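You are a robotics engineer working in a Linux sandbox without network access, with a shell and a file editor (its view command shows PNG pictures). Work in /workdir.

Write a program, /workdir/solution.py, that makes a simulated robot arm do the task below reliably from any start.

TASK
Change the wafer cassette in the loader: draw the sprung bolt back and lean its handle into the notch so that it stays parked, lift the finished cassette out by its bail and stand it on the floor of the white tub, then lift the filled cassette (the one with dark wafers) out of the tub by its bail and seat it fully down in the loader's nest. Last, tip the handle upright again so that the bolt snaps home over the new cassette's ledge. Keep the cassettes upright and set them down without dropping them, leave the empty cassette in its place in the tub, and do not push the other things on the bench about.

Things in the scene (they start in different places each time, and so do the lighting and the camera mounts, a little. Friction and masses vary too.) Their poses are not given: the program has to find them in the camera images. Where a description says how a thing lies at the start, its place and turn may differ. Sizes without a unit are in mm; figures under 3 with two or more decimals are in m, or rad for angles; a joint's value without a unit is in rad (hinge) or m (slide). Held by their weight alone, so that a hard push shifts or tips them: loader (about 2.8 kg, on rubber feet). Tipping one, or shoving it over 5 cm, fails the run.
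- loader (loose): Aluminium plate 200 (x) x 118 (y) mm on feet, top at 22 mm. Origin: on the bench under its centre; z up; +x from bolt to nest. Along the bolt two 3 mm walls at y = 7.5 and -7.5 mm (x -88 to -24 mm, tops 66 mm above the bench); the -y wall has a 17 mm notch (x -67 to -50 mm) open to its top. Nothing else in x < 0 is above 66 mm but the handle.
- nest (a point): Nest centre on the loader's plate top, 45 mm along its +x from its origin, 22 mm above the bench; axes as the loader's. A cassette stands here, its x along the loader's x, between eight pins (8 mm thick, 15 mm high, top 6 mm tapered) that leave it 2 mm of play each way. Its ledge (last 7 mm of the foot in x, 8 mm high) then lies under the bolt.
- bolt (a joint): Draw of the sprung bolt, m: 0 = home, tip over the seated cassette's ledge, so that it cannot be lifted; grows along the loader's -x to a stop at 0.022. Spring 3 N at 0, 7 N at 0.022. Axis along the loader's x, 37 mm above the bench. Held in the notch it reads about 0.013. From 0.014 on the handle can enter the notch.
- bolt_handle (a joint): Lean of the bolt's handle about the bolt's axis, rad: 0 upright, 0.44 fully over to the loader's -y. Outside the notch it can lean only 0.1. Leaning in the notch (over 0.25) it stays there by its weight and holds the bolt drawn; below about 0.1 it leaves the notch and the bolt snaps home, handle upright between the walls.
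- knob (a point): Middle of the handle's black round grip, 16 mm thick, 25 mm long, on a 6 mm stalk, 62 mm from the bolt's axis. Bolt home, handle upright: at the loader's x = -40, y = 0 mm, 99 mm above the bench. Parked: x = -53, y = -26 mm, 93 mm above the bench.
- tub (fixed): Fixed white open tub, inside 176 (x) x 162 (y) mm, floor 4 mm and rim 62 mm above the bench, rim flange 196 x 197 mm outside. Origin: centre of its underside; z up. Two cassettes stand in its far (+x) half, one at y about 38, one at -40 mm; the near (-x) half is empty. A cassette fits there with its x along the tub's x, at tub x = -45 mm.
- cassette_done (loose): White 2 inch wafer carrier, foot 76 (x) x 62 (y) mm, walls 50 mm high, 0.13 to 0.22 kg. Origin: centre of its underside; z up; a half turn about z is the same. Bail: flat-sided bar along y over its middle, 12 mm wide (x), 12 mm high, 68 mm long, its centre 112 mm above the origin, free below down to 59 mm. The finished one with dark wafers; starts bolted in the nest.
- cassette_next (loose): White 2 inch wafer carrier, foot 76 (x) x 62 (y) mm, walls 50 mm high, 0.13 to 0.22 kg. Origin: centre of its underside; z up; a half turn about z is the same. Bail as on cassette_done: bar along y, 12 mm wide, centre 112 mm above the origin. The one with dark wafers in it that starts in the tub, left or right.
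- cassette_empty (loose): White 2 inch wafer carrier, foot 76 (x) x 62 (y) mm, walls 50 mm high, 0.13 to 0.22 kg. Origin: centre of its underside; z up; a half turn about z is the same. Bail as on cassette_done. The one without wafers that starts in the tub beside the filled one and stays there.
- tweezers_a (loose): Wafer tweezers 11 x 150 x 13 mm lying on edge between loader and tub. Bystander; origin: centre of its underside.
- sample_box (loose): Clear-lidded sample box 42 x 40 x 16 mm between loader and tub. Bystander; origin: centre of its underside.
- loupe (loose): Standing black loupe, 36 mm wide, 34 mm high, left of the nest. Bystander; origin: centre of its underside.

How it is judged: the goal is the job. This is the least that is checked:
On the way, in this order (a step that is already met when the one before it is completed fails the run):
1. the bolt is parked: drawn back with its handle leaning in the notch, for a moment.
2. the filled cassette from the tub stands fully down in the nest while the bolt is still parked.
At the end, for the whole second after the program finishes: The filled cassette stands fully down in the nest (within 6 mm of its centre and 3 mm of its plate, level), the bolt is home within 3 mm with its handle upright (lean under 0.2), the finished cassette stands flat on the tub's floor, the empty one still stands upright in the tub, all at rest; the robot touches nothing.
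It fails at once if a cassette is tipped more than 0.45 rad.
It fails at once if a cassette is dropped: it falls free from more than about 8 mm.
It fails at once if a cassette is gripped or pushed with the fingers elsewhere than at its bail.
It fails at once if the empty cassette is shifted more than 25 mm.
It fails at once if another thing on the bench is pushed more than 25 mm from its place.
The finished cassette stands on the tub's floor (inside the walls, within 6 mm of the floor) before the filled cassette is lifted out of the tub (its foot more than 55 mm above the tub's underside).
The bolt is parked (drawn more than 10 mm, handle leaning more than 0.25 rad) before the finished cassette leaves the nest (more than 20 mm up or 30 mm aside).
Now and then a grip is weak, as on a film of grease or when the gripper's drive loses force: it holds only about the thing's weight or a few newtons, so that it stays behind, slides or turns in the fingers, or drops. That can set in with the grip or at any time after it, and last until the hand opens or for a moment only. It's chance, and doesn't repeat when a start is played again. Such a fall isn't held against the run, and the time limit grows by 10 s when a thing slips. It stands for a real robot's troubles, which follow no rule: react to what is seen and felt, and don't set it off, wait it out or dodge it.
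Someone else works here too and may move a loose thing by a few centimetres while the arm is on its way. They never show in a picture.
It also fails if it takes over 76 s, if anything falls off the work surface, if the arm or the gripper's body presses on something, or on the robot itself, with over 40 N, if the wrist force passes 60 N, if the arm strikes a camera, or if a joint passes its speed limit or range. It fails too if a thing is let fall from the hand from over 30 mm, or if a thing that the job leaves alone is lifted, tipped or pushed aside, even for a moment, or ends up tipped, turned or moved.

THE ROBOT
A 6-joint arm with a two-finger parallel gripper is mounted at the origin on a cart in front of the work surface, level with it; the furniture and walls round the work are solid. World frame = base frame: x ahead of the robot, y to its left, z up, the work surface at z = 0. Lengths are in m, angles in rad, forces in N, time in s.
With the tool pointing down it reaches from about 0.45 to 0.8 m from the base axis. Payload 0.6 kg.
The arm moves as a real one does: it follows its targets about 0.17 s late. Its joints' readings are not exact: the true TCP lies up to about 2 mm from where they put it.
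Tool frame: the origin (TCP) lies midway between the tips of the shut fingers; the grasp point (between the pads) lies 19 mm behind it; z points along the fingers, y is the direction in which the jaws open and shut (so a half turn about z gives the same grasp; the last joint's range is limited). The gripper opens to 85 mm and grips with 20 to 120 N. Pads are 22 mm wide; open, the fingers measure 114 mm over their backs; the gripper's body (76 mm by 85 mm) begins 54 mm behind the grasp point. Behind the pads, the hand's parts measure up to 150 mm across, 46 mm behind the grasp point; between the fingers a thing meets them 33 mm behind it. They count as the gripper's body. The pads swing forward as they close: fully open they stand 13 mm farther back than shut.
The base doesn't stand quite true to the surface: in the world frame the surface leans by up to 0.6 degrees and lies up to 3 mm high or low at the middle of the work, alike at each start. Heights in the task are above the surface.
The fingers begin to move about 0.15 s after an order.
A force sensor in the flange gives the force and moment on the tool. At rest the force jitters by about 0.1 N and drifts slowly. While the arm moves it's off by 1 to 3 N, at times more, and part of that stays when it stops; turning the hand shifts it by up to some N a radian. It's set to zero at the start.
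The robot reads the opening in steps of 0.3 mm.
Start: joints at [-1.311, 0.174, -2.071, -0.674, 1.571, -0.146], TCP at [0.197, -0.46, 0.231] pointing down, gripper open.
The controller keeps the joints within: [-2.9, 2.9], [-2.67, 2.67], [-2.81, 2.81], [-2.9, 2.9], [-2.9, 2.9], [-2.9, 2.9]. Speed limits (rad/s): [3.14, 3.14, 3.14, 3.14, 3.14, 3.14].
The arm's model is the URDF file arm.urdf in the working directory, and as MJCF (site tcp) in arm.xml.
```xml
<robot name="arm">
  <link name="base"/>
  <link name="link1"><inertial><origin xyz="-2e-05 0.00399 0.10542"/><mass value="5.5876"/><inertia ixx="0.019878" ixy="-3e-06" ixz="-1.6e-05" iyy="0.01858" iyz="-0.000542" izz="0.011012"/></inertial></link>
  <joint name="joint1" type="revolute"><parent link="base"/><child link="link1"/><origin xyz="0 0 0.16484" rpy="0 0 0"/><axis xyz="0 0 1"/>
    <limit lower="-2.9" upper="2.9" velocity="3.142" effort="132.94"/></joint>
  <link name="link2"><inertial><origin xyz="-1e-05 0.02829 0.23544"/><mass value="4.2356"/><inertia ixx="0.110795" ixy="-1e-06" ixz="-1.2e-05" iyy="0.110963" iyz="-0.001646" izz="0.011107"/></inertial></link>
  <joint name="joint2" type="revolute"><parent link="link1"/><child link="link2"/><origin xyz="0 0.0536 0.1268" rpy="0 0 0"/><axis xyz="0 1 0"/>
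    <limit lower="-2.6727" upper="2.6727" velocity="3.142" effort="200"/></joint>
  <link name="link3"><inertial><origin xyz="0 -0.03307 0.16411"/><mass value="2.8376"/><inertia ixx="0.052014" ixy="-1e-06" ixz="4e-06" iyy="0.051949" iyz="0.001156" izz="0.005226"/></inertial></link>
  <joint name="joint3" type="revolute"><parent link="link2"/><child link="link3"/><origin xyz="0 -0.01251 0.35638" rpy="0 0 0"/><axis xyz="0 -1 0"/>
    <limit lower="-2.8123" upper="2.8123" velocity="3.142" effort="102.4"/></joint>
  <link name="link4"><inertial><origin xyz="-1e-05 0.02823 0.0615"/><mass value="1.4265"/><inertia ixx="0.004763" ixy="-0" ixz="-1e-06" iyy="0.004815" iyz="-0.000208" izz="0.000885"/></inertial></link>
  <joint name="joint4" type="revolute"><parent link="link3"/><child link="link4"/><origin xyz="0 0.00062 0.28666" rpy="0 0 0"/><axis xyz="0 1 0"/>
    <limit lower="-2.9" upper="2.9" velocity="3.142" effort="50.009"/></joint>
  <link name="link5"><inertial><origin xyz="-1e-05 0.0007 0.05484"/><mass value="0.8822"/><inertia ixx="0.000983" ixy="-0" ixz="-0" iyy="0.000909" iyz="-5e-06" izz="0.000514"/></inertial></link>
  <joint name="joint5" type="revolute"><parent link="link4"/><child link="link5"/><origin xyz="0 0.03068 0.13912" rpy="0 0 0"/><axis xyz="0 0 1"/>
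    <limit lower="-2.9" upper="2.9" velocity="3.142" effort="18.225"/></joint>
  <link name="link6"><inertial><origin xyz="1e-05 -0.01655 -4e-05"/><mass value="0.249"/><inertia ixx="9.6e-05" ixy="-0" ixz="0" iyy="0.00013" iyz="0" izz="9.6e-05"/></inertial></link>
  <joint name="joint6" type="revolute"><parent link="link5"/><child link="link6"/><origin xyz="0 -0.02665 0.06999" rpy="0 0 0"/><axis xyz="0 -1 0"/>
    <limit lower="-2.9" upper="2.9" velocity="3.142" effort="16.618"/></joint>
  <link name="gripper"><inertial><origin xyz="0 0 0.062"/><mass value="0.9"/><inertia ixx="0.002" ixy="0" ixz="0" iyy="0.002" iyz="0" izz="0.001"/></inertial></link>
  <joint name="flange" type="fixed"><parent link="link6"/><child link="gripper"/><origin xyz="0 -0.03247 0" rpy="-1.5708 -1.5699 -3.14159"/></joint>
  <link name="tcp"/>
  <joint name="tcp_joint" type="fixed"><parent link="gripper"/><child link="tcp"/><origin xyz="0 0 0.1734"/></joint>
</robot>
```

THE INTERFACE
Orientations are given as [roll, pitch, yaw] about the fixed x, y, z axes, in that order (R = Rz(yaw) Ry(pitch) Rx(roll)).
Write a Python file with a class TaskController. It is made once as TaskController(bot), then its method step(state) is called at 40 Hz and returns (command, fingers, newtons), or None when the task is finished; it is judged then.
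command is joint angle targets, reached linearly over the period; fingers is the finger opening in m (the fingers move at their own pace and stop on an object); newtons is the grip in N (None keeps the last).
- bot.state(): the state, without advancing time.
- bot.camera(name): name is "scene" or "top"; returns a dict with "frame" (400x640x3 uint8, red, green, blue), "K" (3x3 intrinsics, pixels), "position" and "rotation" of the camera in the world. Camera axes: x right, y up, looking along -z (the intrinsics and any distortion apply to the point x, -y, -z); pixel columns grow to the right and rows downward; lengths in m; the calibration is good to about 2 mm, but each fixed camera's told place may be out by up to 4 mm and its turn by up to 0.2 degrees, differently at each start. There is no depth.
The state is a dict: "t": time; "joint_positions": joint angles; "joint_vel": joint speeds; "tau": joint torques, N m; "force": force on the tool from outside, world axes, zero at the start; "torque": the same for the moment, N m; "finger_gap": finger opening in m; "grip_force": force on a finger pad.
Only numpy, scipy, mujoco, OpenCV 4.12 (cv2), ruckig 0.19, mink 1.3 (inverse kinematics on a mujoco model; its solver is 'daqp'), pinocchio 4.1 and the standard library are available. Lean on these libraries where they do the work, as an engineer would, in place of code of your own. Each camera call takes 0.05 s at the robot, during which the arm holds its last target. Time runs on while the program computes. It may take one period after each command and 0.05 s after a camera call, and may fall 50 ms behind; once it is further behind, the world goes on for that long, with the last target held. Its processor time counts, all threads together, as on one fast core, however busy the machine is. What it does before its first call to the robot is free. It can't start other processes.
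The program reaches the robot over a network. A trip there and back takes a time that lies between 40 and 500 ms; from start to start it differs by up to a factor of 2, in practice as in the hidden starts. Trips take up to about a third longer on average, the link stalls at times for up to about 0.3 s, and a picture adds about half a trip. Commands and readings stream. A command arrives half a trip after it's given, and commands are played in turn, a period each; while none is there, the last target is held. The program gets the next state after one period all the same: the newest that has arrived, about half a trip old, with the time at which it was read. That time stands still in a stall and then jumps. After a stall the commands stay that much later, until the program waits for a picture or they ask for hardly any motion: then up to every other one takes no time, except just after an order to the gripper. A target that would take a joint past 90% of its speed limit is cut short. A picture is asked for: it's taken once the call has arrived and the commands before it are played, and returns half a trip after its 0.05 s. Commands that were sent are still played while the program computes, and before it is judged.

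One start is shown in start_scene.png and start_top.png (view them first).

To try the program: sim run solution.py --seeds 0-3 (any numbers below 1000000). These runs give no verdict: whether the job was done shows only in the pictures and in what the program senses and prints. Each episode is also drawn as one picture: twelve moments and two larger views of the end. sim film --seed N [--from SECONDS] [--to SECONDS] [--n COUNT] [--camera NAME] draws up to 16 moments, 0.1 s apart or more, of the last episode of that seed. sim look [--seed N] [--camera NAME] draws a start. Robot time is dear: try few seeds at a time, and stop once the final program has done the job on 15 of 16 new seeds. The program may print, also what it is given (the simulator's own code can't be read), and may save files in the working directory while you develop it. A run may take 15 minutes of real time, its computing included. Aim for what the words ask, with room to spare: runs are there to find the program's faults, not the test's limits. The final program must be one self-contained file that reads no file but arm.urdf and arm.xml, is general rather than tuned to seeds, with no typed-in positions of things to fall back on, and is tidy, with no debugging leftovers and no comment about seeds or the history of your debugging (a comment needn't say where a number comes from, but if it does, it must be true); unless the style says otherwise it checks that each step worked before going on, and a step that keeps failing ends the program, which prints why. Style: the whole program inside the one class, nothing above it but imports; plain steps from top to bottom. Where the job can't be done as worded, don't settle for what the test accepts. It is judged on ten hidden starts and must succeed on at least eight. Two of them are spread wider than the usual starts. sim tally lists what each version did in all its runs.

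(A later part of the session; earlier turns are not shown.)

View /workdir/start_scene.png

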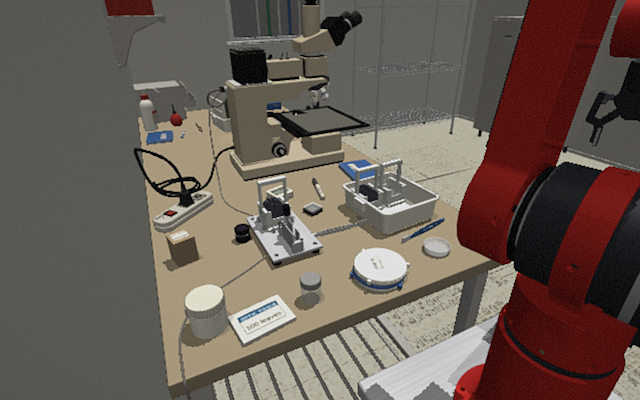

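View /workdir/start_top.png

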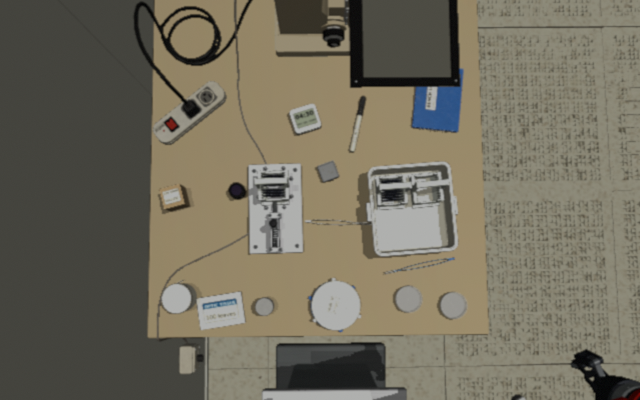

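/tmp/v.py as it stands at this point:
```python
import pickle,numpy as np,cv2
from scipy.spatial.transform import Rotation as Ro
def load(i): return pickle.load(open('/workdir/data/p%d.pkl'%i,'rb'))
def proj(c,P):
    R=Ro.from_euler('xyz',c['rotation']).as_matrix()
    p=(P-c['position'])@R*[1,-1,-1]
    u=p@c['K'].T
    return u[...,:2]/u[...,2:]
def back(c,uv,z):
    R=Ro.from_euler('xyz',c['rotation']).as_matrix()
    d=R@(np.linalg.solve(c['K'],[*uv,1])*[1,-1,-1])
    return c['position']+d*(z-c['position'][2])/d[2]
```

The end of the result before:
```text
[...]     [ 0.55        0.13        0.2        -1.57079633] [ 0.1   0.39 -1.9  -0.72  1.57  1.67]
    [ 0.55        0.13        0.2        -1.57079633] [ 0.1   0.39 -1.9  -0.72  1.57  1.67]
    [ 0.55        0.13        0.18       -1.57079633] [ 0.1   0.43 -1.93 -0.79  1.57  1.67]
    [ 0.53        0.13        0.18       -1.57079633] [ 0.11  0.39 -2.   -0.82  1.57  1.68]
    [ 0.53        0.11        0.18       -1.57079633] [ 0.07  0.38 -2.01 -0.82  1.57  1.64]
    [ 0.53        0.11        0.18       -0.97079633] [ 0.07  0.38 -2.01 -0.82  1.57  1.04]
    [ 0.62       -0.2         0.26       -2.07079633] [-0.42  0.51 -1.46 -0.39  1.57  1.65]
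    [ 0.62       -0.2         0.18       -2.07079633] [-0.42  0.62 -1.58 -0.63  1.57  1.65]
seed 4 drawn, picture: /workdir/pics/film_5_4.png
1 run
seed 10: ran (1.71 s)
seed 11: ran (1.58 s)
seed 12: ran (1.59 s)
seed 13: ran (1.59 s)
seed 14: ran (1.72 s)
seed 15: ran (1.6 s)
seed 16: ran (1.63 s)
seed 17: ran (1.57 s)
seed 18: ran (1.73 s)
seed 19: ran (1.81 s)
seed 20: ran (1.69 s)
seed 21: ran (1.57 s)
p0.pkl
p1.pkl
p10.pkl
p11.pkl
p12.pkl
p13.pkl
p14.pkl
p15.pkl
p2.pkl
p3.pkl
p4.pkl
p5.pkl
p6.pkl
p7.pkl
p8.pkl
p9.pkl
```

```bash
cd /workdir; python -c "import matplotlib" ; cat > /tmp/plot.py <<'E'
import numpy as np,cv2
def plot(fn,t,panels,W=1800,H=230):
    out=[]
    for name,Y in panels:
        Y=np.array(Y,float).reshape(len(t),-1); im=np.full((H,W,3),255,np.uint8)
        lo,hi=np.nanmin(Y),np.nanmax(Y); hi+=1e-9
        X=60+(t-t[0])/(t[-1]-t[0])*(W-70)
        for s in range(int(t[0])+1,int(t[-1])+1):
            x=int(60+(s-t[0])/(t[-1]-t[0])*(W-70)); cv2.line(im,(x,0),(x,H),(225,225,225)); cv2.putText(im,str(s),(x,H-2),0,.35,(0,0,0))
        for v in np.linspace(lo,hi,5):
            y=int(H-15-(v-lo)/(hi-lo)*(H-30)); cv2.line(im,(60,y),(W,y),(225,225,225)); cv2.putText(im,'%.3g'%v,(0,y+4),0,.4,(0,0,0))
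        for k in range(Y.shape[1]):
            cv2.polylines(im,[np.c_[X,H-15-(Y[:,k]-lo)/(hi-lo)*(H-30)].astype(np.int32)],0,[(0,0,220),(0,160,0),(220,0,0),(0,0,0),(200,0,200),(0,160,200)][k%6],1,cv2.LINE_AA)
        cv2.putText(im,name,(70,14),0,.5,(0,0,0)); out.append(im)
    cv2.imwrite(fn,np.vstack(out))
E
cat > /tmp/an.py <<'E'
import pickle,numpy as np,mujoco,sys,cv2
sys.path.insert(0,'/tmp');from plot import plot
from v import *
log,pics=pickle.load(open('m.pkl','rb'))
m=mujoco.MjModel.from_xml_path('arm.xml');d=mujoco.MjData(m)
A=lambda k:np.array([l[0][k] for l in log])
t=A('t');q=A('joint_positions');qc=np.array([l[1] for l in log]);P=[];G=[]
for x in q: d.qpos[:]=x;mujoco.mj_forward(m,d);P.append(d.site_xpos[0].copy());G.append(d.qfrc_bias.copy())
P=np.array(P);G=np.array(G);pc=np.array([l[2][:3] for l in log])
plot('/tmp/a.png',t,[('p',P),('err mm',np.clip((P-pc)*1e3,-12,12)),('qerr',np.clip(qc-q,-.015,.015)),('tau-g',np.clip(A('tau')-G,-5,5)),('F',A('force')),('M',A('torque')),('gap',np.c_[A('finger_gap'),[l[3] for l in log]])])
for i in range(50,len(t)):
    if np.all(qc[i]-qc[i-35]<1e-7) and np.all(qc[i]-qc[i-35]>-1e-7) and (i==len(t)-1 or np.abs(qc[i+1]-qc[i]).max()>1e-9): print(round(t[i],1),((qc[i]-q[i])*1e3).round(2),G[i].round(2),log[i][0]['tau'].round(2),((P-pc)[i]*1e3).round(1))
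r=[np.hstack([p[1]['frame'],p[2]['frame']])[:,:,::-1] for p in pics[1:]]
cv2.imwrite('/tmp/b.png',cv2.resize(np.vstack(r),None,fx=1.5,fy=1.5))
E
python /tmp/an.py
```

View /tmp/a.png

View /tmp/b.png

```text
6.8 [-0.   -0.   -0.    0.01  0.06 -0.02] [  0.   -27.75  15.66  -4.9   -0.     0.  ] [  1.63 -24.86  17.08  -4.29  -0.2    0.17] [ 0. -0.  0.]
8.8 [ 0.    0.01 -0.    0.    0.06 -0.01] [  0.   -28.27  14.99  -4.9   -0.     0.  ] [ 1.590e+00 -2.548e+01  1.361e+01 -5.590e+00 -1.000e-02  1.300e-01] [ 0. -0.  0.]
10.8 [ 0.   -0.01 -0.02  0.    0.07 -0.01] [  0.   -26.76  14.69  -4.9   -0.     0.  ] [  1.62 -29.67  13.33  -5.5    0.17   0.21] [ 0. -0.  0.]
12.8 [-0.01  0.01 -0.    0.   -0.06 -0.  ] [  0.   -26.42  14.62  -4.9    0.    -0.  ] [ -1.07 -29.38  13.17  -5.56   0.25  -0.16] [0. 0. 0.]
15.2 [-0.   -0.   -0.    0.   -0.05 -0.  ] [  0.   -26.42  14.62  -4.9    0.     0.  ] [ -1.07 -29.35  13.21  -5.43  -0.03  -0.17] [0. 0. 0.]
17.7 [-0.08  0.04  0.1   0.01  0.04 -0.  ] [  0.   -33.58  18.09  -4.9   -0.    -0.  ] [ -0.96 -30.83  19.46  -4.29   0.21   0.16] [-0.   0.1 -0. ]
19.7 [-0.02  0.04 -0.04  0.01  0.   -0.  ] [  0.   -34.89  16.43  -4.9    0.     0.  ] [ -1.06 -32.03  14.95  -5.46   0.27   0.16] [ 0. -0.  0.]
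Traceback (most recent call last):
  File "<string>", line 1, in <module>
    import matplotlib
ModuleNotFoundError: No module named 'matplotlib'
```

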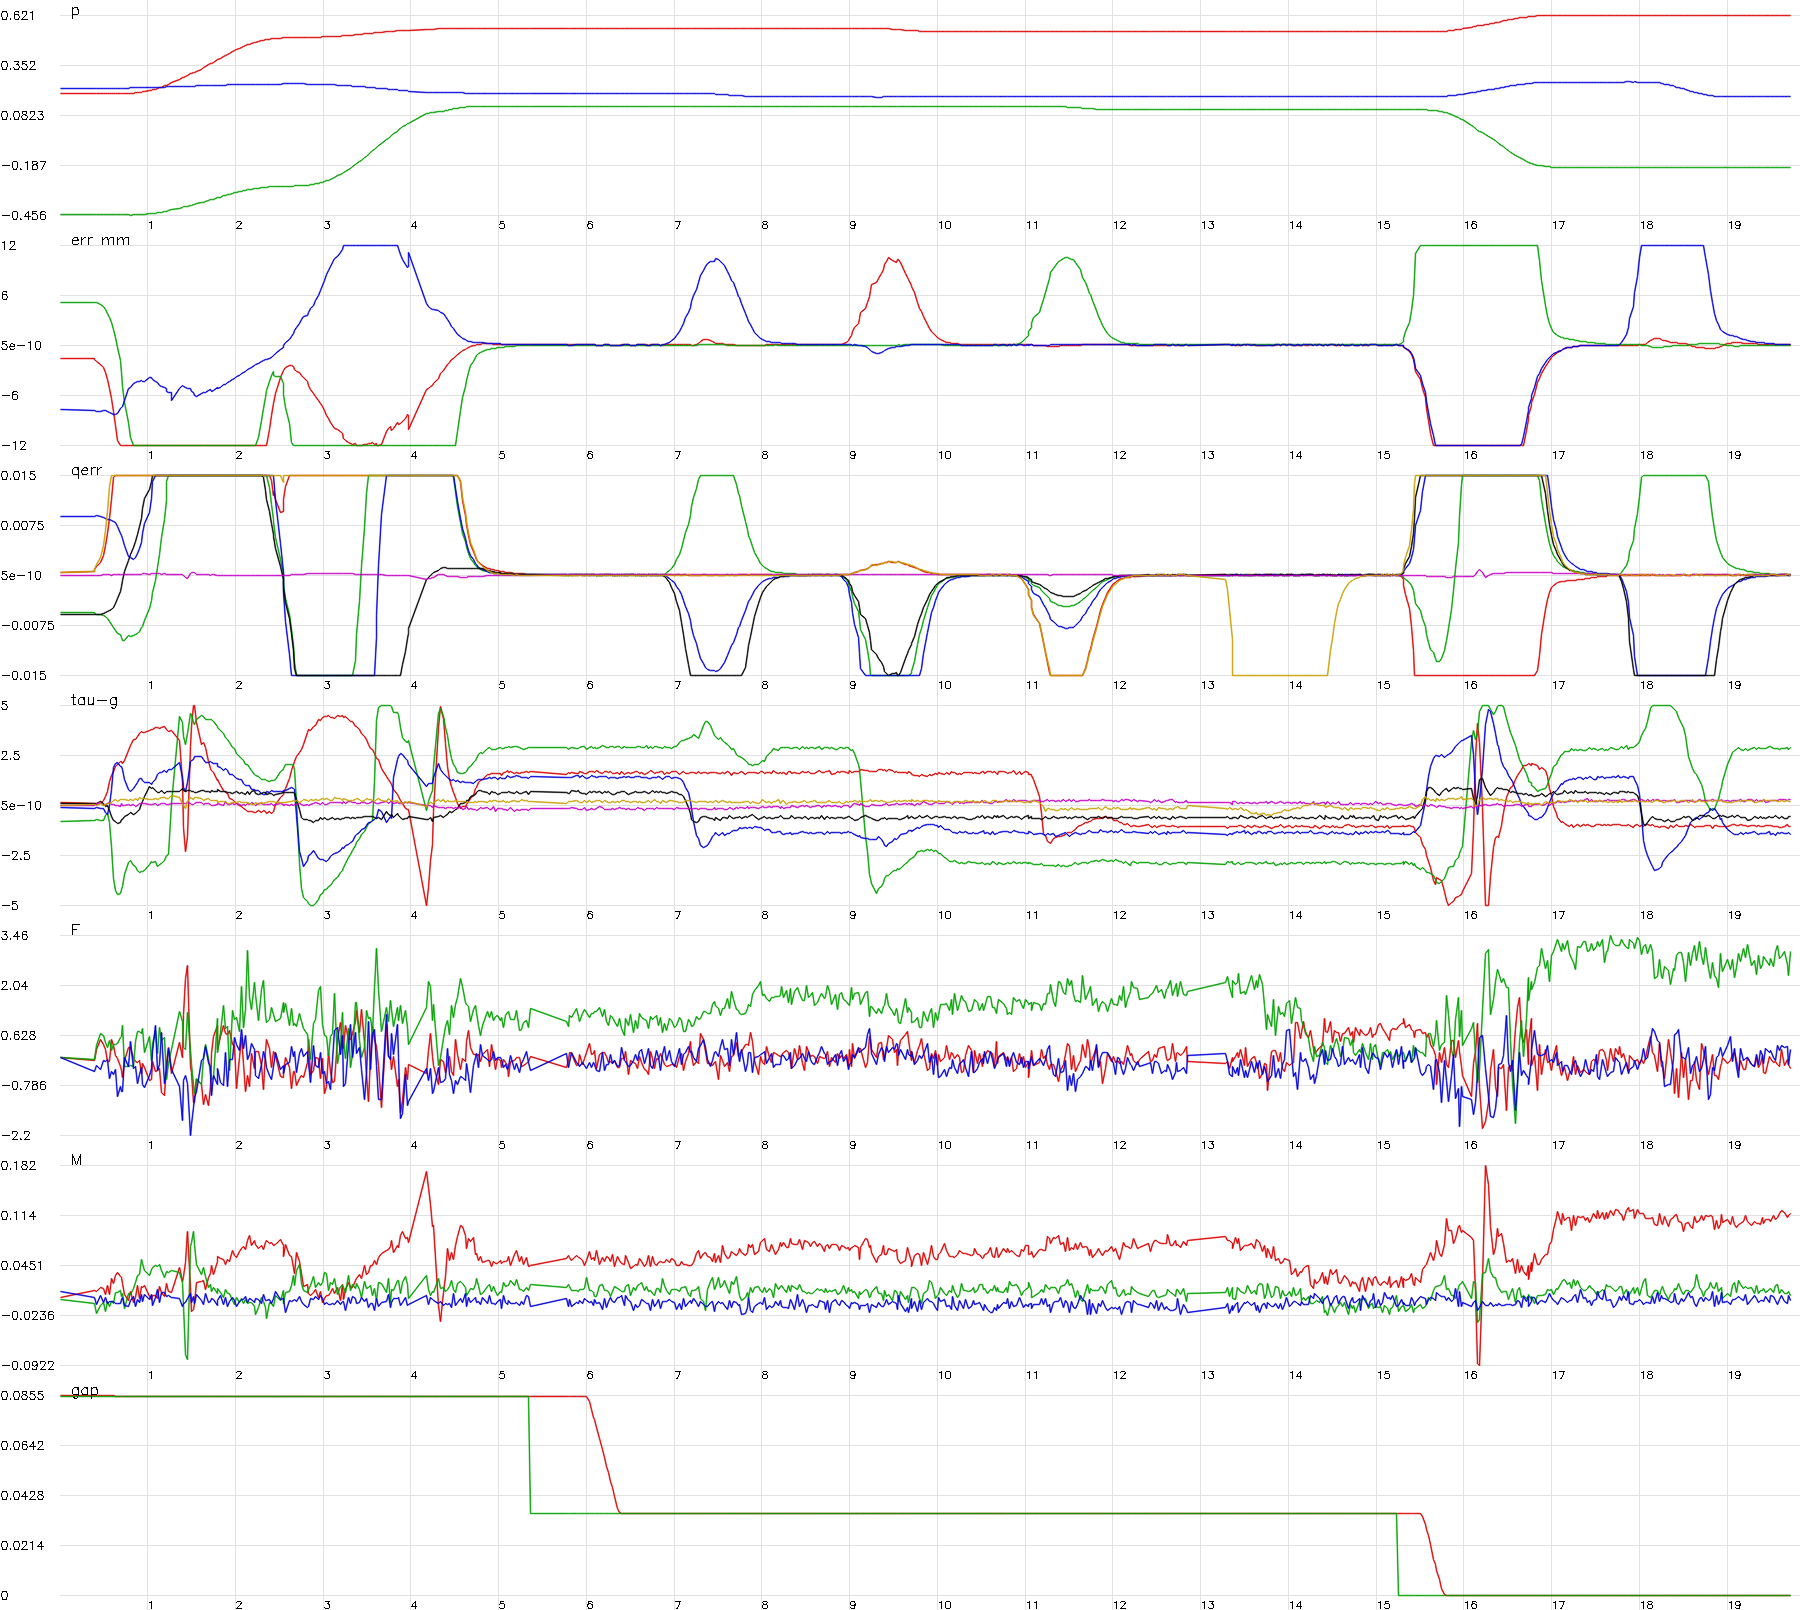

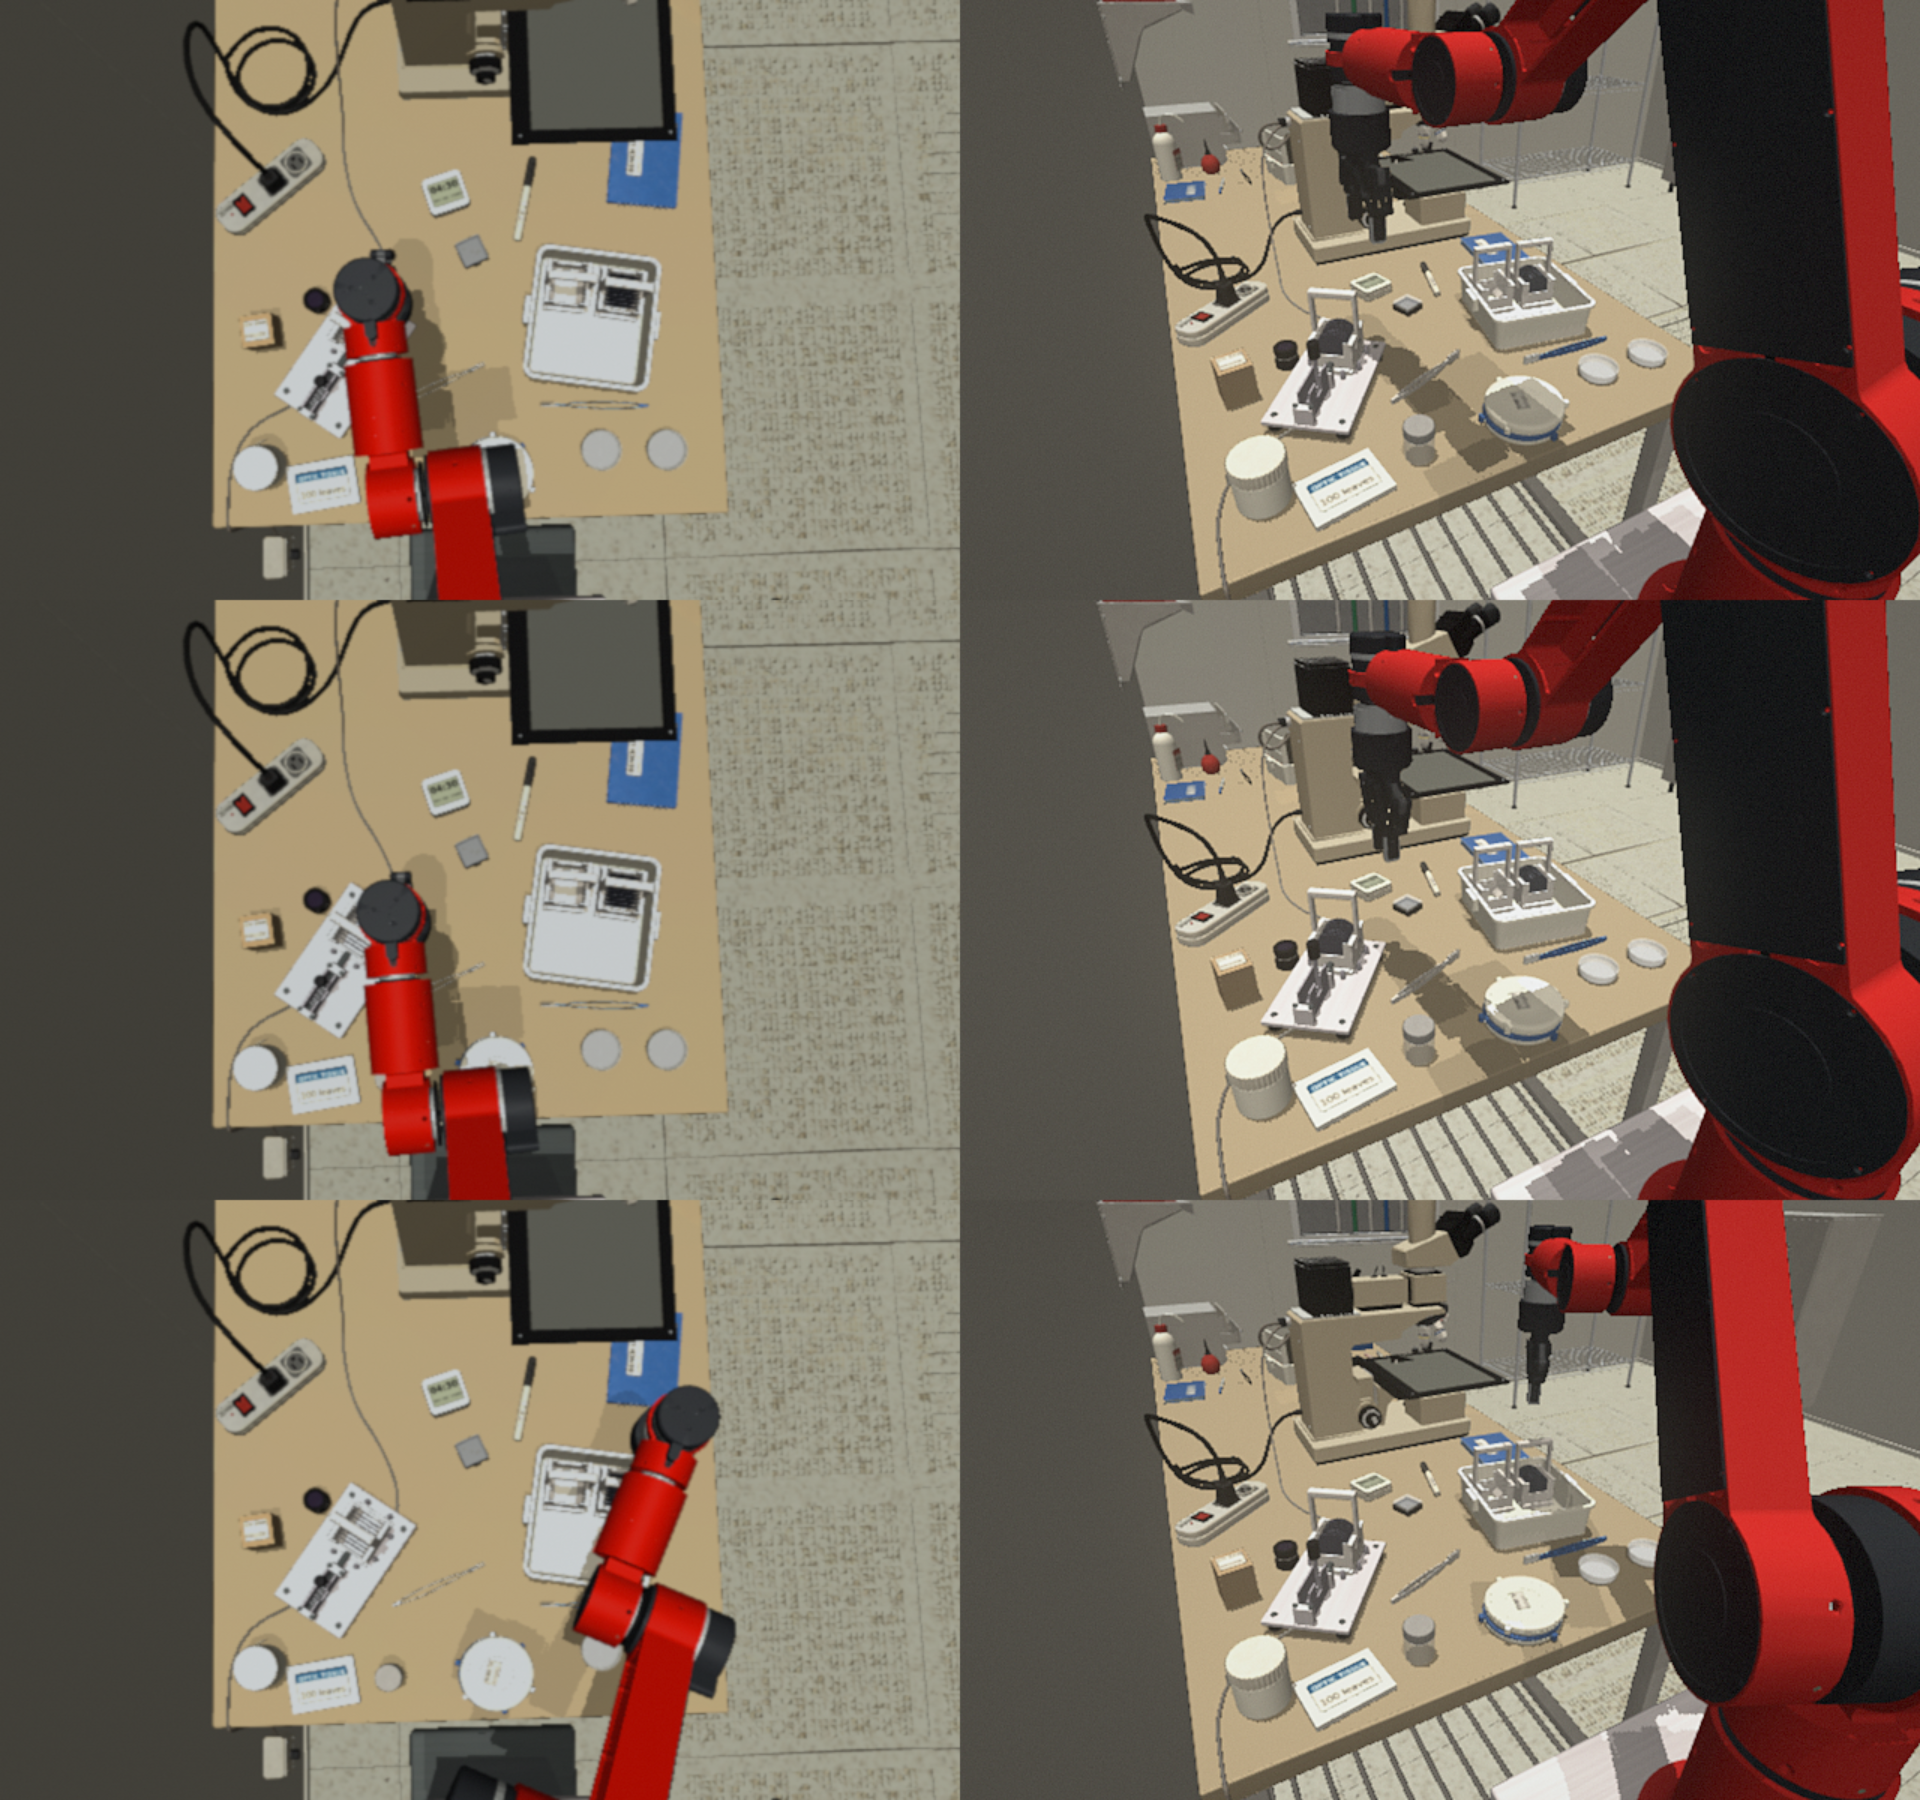

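```bash
cd /workdir; cat > /tmp/vis.py <<'E'
import sys;sys.path.insert(0,'/tmp')
from v import *
import time
def view(c):
    f=c['frame'].astype(np.float32); b=f[...,2]
    g=cv2.GaussianBlur(b,(0,0),0.6)
    G=np.dstack([cv2.Scharr(g,-1,1,0),cv2.Scharr(g,-1,0,1)])/32
    G/=(np.linalg.norm(G,axis=2,keepdims=True)+12)
    return dict(c=c,G=[G,cv2.GaussianBlur(G,(0,0),1.5)])
def rect(hx,hy,z,cut=0,n=10,sign=1):
    C=np.array([[hx,hy],[-hx,hy],[-hx,-hy],[hx,-hy]]);P=[];T=[]
    for a,b in zip(C,np.roll(C,-1,0)):
        L=np.linalg.norm(b-a);t=(b-a)/L;k=max(2,int((L-2*cut)/n))
        for s in cut+(np.arange(k)+.5)/k*(L-2*cut): P.append([*(a+s*t),z]);T.append([*(t*sign),0])
    return np.c_[np.array(P)/1e3,T]
def place(P,poses):
    c,s=np.cos(poses[:,3:]),np.sin(poses[:,3:])
    return np.stack([c*P[:,0]-s*P[:,1]+poses[:,:1],s*P[:,0]+c*P[:,1]+poses[:,1:2],P[:,2]+poses[:,2:3]],-1)
def score(v,M,poses,lv):
    out=[]
    for i in range(0,len(poses),20000):
        p=poses[i:i+20000]
        u=proj(v['c'],place(M[:,:3],p));t=proj(v['c'],place(M[:,:3]+1e-3*M[:,3:6],p))-u
        t/=np.linalg.norm(t,axis=2,keepdims=True)
        g=cv2.remap(v['G'][lv],u.astype(np.float32),None,cv2.INTER_LINEAR)
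        out.append((g[...,0]*t[...,1]-g[...,1]*t[...,0]).mean(1))
    return np.concatenate(out)
def grid(c,span,step):
    ax=[c[i]+step[i]*np.arange(-round(span[i]/step[i]),round(span[i]/step[i])+1) for i in range(4)]
    return np.stack(np.meshgrid(*ax),-1).reshape(-1,4)
def fit(v,M,c,span,step=(.006,.006,.006,.08),lv0=1):
    step=np.array(step)
    for k in range(6):
        g=grid(c,span,step);s=score(v,M[::3] if k==0 else M,g,lv0 if k==0 else 0);c=g[s.argmax()]
        step=step/2;span=step*2*(np.array(span)>0)
    return c,s.max()
PL=rect(100,59,22,2,5);TUB=np.r_[rect(98,91,62,18,7)]
BAR=rect(6,34,118,1,2.5)
def rectify(c,pose,o,ex,ey,W,H,res=.25):
    a,b=np.meshgrid((np.arange(W/res)*res-W/2),-(np.arange(H/res)*res-H/2))
    P=(np.array(o)+a[...,None]*ex+b[...,None]*np.array(ey)).reshape(-1,3)/1e3
    u=proj(c,place(P,pose[None])[0]).reshape(*a.shape,2).astype(np.float32)
    return cv2.remap(c['frame'],u,None,cv2.INTER_CUBIC).astype(float)
if __name__=='__main__':
  R=[]
  for i in range(16):
    d=load(i);T=view(d['top',0]);S=view(d['scene',0])
    l,sl=fit(T,PL,[.56,0,0,0],[.12,.3,0,1.0]);t,st=fit(T,TUB,[.56,0,0,0],[.12,.3,0,.6])
    l2,sl2=fit(S,PL,l,[.018,.018,0,.05]);t2,st2=fit(S,TUB,t,[.018,.018,0,.05])
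    print(i,l.round(3),round(sl,2),((l2-l)*1e3).round(1),round(sl2,2),t.round(3),round(st,2),((t2-t)*1e3).round(1),round(st2,2))
    R.append((l,t,l2,t2))
  pickle.dump(R,open('/tmp/R.pkl','wb'))
  im=[np.mean([rectify(load(i)['top',0],R[i][k],[0,0,z],[1,0,0],[0,1,0],230,230) for i in range(16)],0) for k,z in ((0,22),(1,62))]
  cv2.imwrite('/tmp/a.png',np.hstack(im)[...,::-1])
E
python /tmp/vis.py
```

View /tmp/a.png

```text
0 [ 0.554  0.146  0.    -0.68 ] 0.75 [-11.4  -1.1   0.    5. ] 0.61 [ 0.57  -0.197  0.     0.135] 0.64 [-7.5 -0.9  0.   0. ] 0.49
1 [0.527 0.142 0.    0.118] 0.7 [-4.1  6.   0.  -2.5] 0.57 [ 0.55  -0.22   0.    -0.202] 0.64 [ 4.5  3.2  0.  -7.5] 0.43
2 [0.505 0.217 0.    0.628] 0.6 [-4.1 -3.   0.  12.5] 0.47 [ 0.512 -0.226  0.    -0.055] 0.64 [ 1.1 -0.8  0.   2.5] 0.52
3 [0.565 0.128 0.    0.035] 0.67 [-16.1   5.6   0.    0. ] 0.5 [ 0.571 -0.267  0.    -0.048] 0.43 [-9.4 20.8  0.  35. ] 0.33
4 [0.498 0.126 0.    0.122] 0.67 [-6.8  4.1  0.   5. ] 0.43 [ 0.529 -0.226  0.    -0.192] 0.65 [1.9 3.2 0.  7.5] 0.43
5 [0.517 0.207 0.    0.217] 0.7 [-6.6 -2.1  0.  -2.5] 0.6 [0.521 0.169 0.    0.212] 0.39 [-24.4  18.2   0.    7.5] 0.19
6 [ 0.577  0.142  0.    -0.488] 0.69 [-4.1  1.7  0.   2.5] 0.57 [ 0.568 -0.138  0.     0.205] 0.62 [ -0.6  -1.9   0.  -10. ] 0.46
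7 [0.533 0.134 0.    0.055] 0.73 [-7.5  0.9  0.  -5. ] 0.62 [ 0.597 -0.184  0.     0.012] 0.63 [-0.7 -2.1  0.   2.5] 0.35
8 [ 0.534  0.175  0.    -0.51 ] 0.68 [-1.9  0.2  0.   5. ] 0.54 [ 0.582 -0.209  0.    -0.208] 0.64 [  1.1  -1.7   0.  -10. ] 0.45
9 [ 0.502  0.157  0.    -0.152] 0.68 [-1.3  3.   0.   7.5] 0.59 [ 0.575 -0.169  0.    -0.208] 0.61 [5.8 1.9 0.  7.5] 0.49
10 [ 0.514  0.198  0.    -0.638] 0.63 [-8.2 -3.   0.   7.5] 0.58 [ 0.559 -0.146  0.    -0.09 ] 0.58 [ -5.1  -3.4   0.  -15. ] 0.52
11 [ 0.49   0.161  0.    -0.215] 0.7 [-4.5  7.1  0.   2.5] 0.58 [ 0.532 -0.187  0.     0.212] 0.46 [18.  12.8  0.   2.5] 0.53
12 [ 0.551  0.183  0.    -0.585] 0.69 [-9.9 -3.   0.  10. ] 0.58 [ 0.58  -0.199  0.     0.048] 0.62 [-5.6 -3.6  0.  -5. ] 0.46
13 [ 0.535  0.199  0.    -0.612] 0.69 [-12.6  -0.4   0.   10. ] 0.56 [ 0.514 -0.212  0.     0.027] 0.63 [-4.5 -3.2  0.   2.5] 0.47
14 [ 0.507  0.167  0.    -0.255] 0.65 [-2.4 -4.3  0.   2.5] 0.61 [ 0.594 -0.174  0.    -0.242] 0.64 [ 8.8 14.8  0.  10. ] 0.28
15 [0.521 0.154 0.    0.035] 0.65 [-3.2  2.8  0.  -7.5] 0.53 [ 0.538 -0.194  0.     0.29 ] 0.6 [  2.1  -5.8   0.  -32.5] 0.37
[ WARN:0@14.446] global loadsave.cpp:1063 imwrite_ Unsupported depth image for selected encoder is fallbacked to CV_8U.
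```

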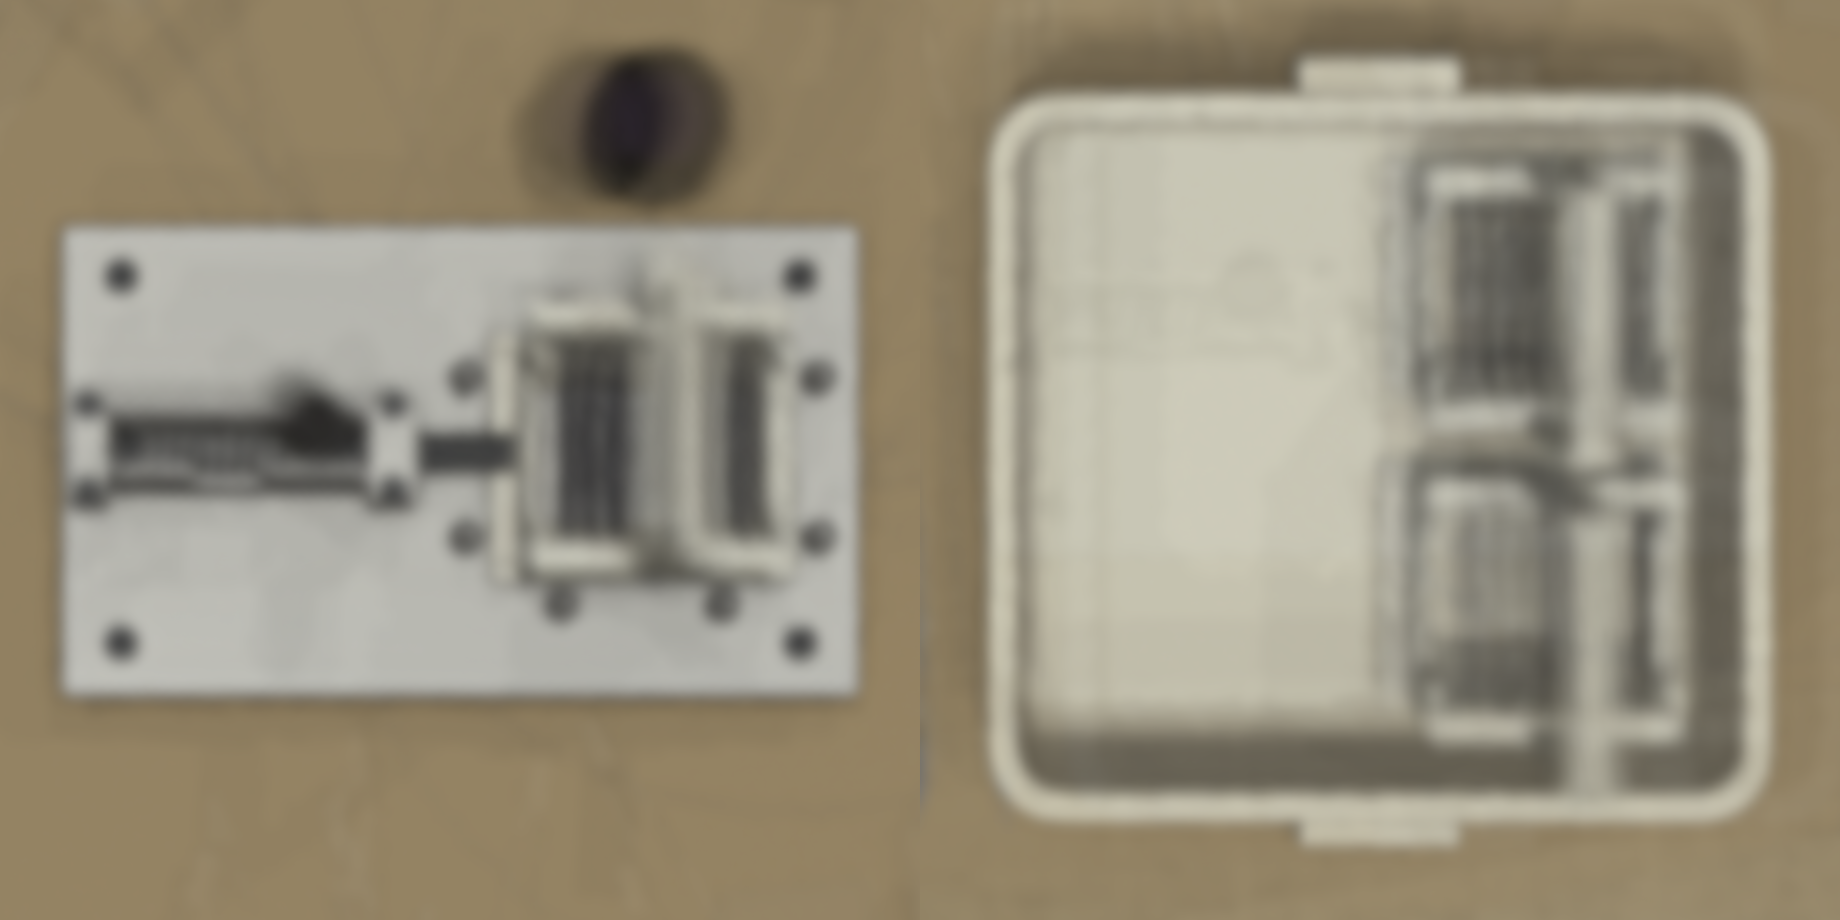

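```bash
cd /workdir; cat > /tmp/c.py <<'E'
from vis import *
R=pickle.load(open('/tmp/R.pkl','rb'))
def off(l,v): return np.r_[place(np.array([v])/1e3,l[None])[0,0],l[3]]
a=[i for i in range(16) if R[i][0][3]<-.45];b=[i for i in range(16) if 0<R[i][0][3]<.25];c=[2]
rows=[]
for g in (a,b):
  im=[np.mean([rectify(load(i)['scene',0],off(R[i][2],[45,0,22]),[x,0,65],[0,-1,0],[0,0,1],100,150,1/6) for i in g],0) for x in (-6,-22,-31)]
  for k in im:
    for y in range(-40,41,10): cv2.line(k,(300+y*6,0),(300+y*6,12),(255,0,0))
    for z in range(0,131,10): cv2.line(k,(0,450-(z-65)*6),(12,450-(z-65)*6),(255,0,0));cv2.putText(k,str(z),(14,450-(z-65)*6),0,.4,(255,0,0))
  rows.append(np.hstack(im))
cv2.imwrite('/tmp/a.png',np.vstack(rows)[...,::-1].clip(0,255).astype(np.uint8))
E
cd /tmp; python c.py
```

View /tmp/a.png

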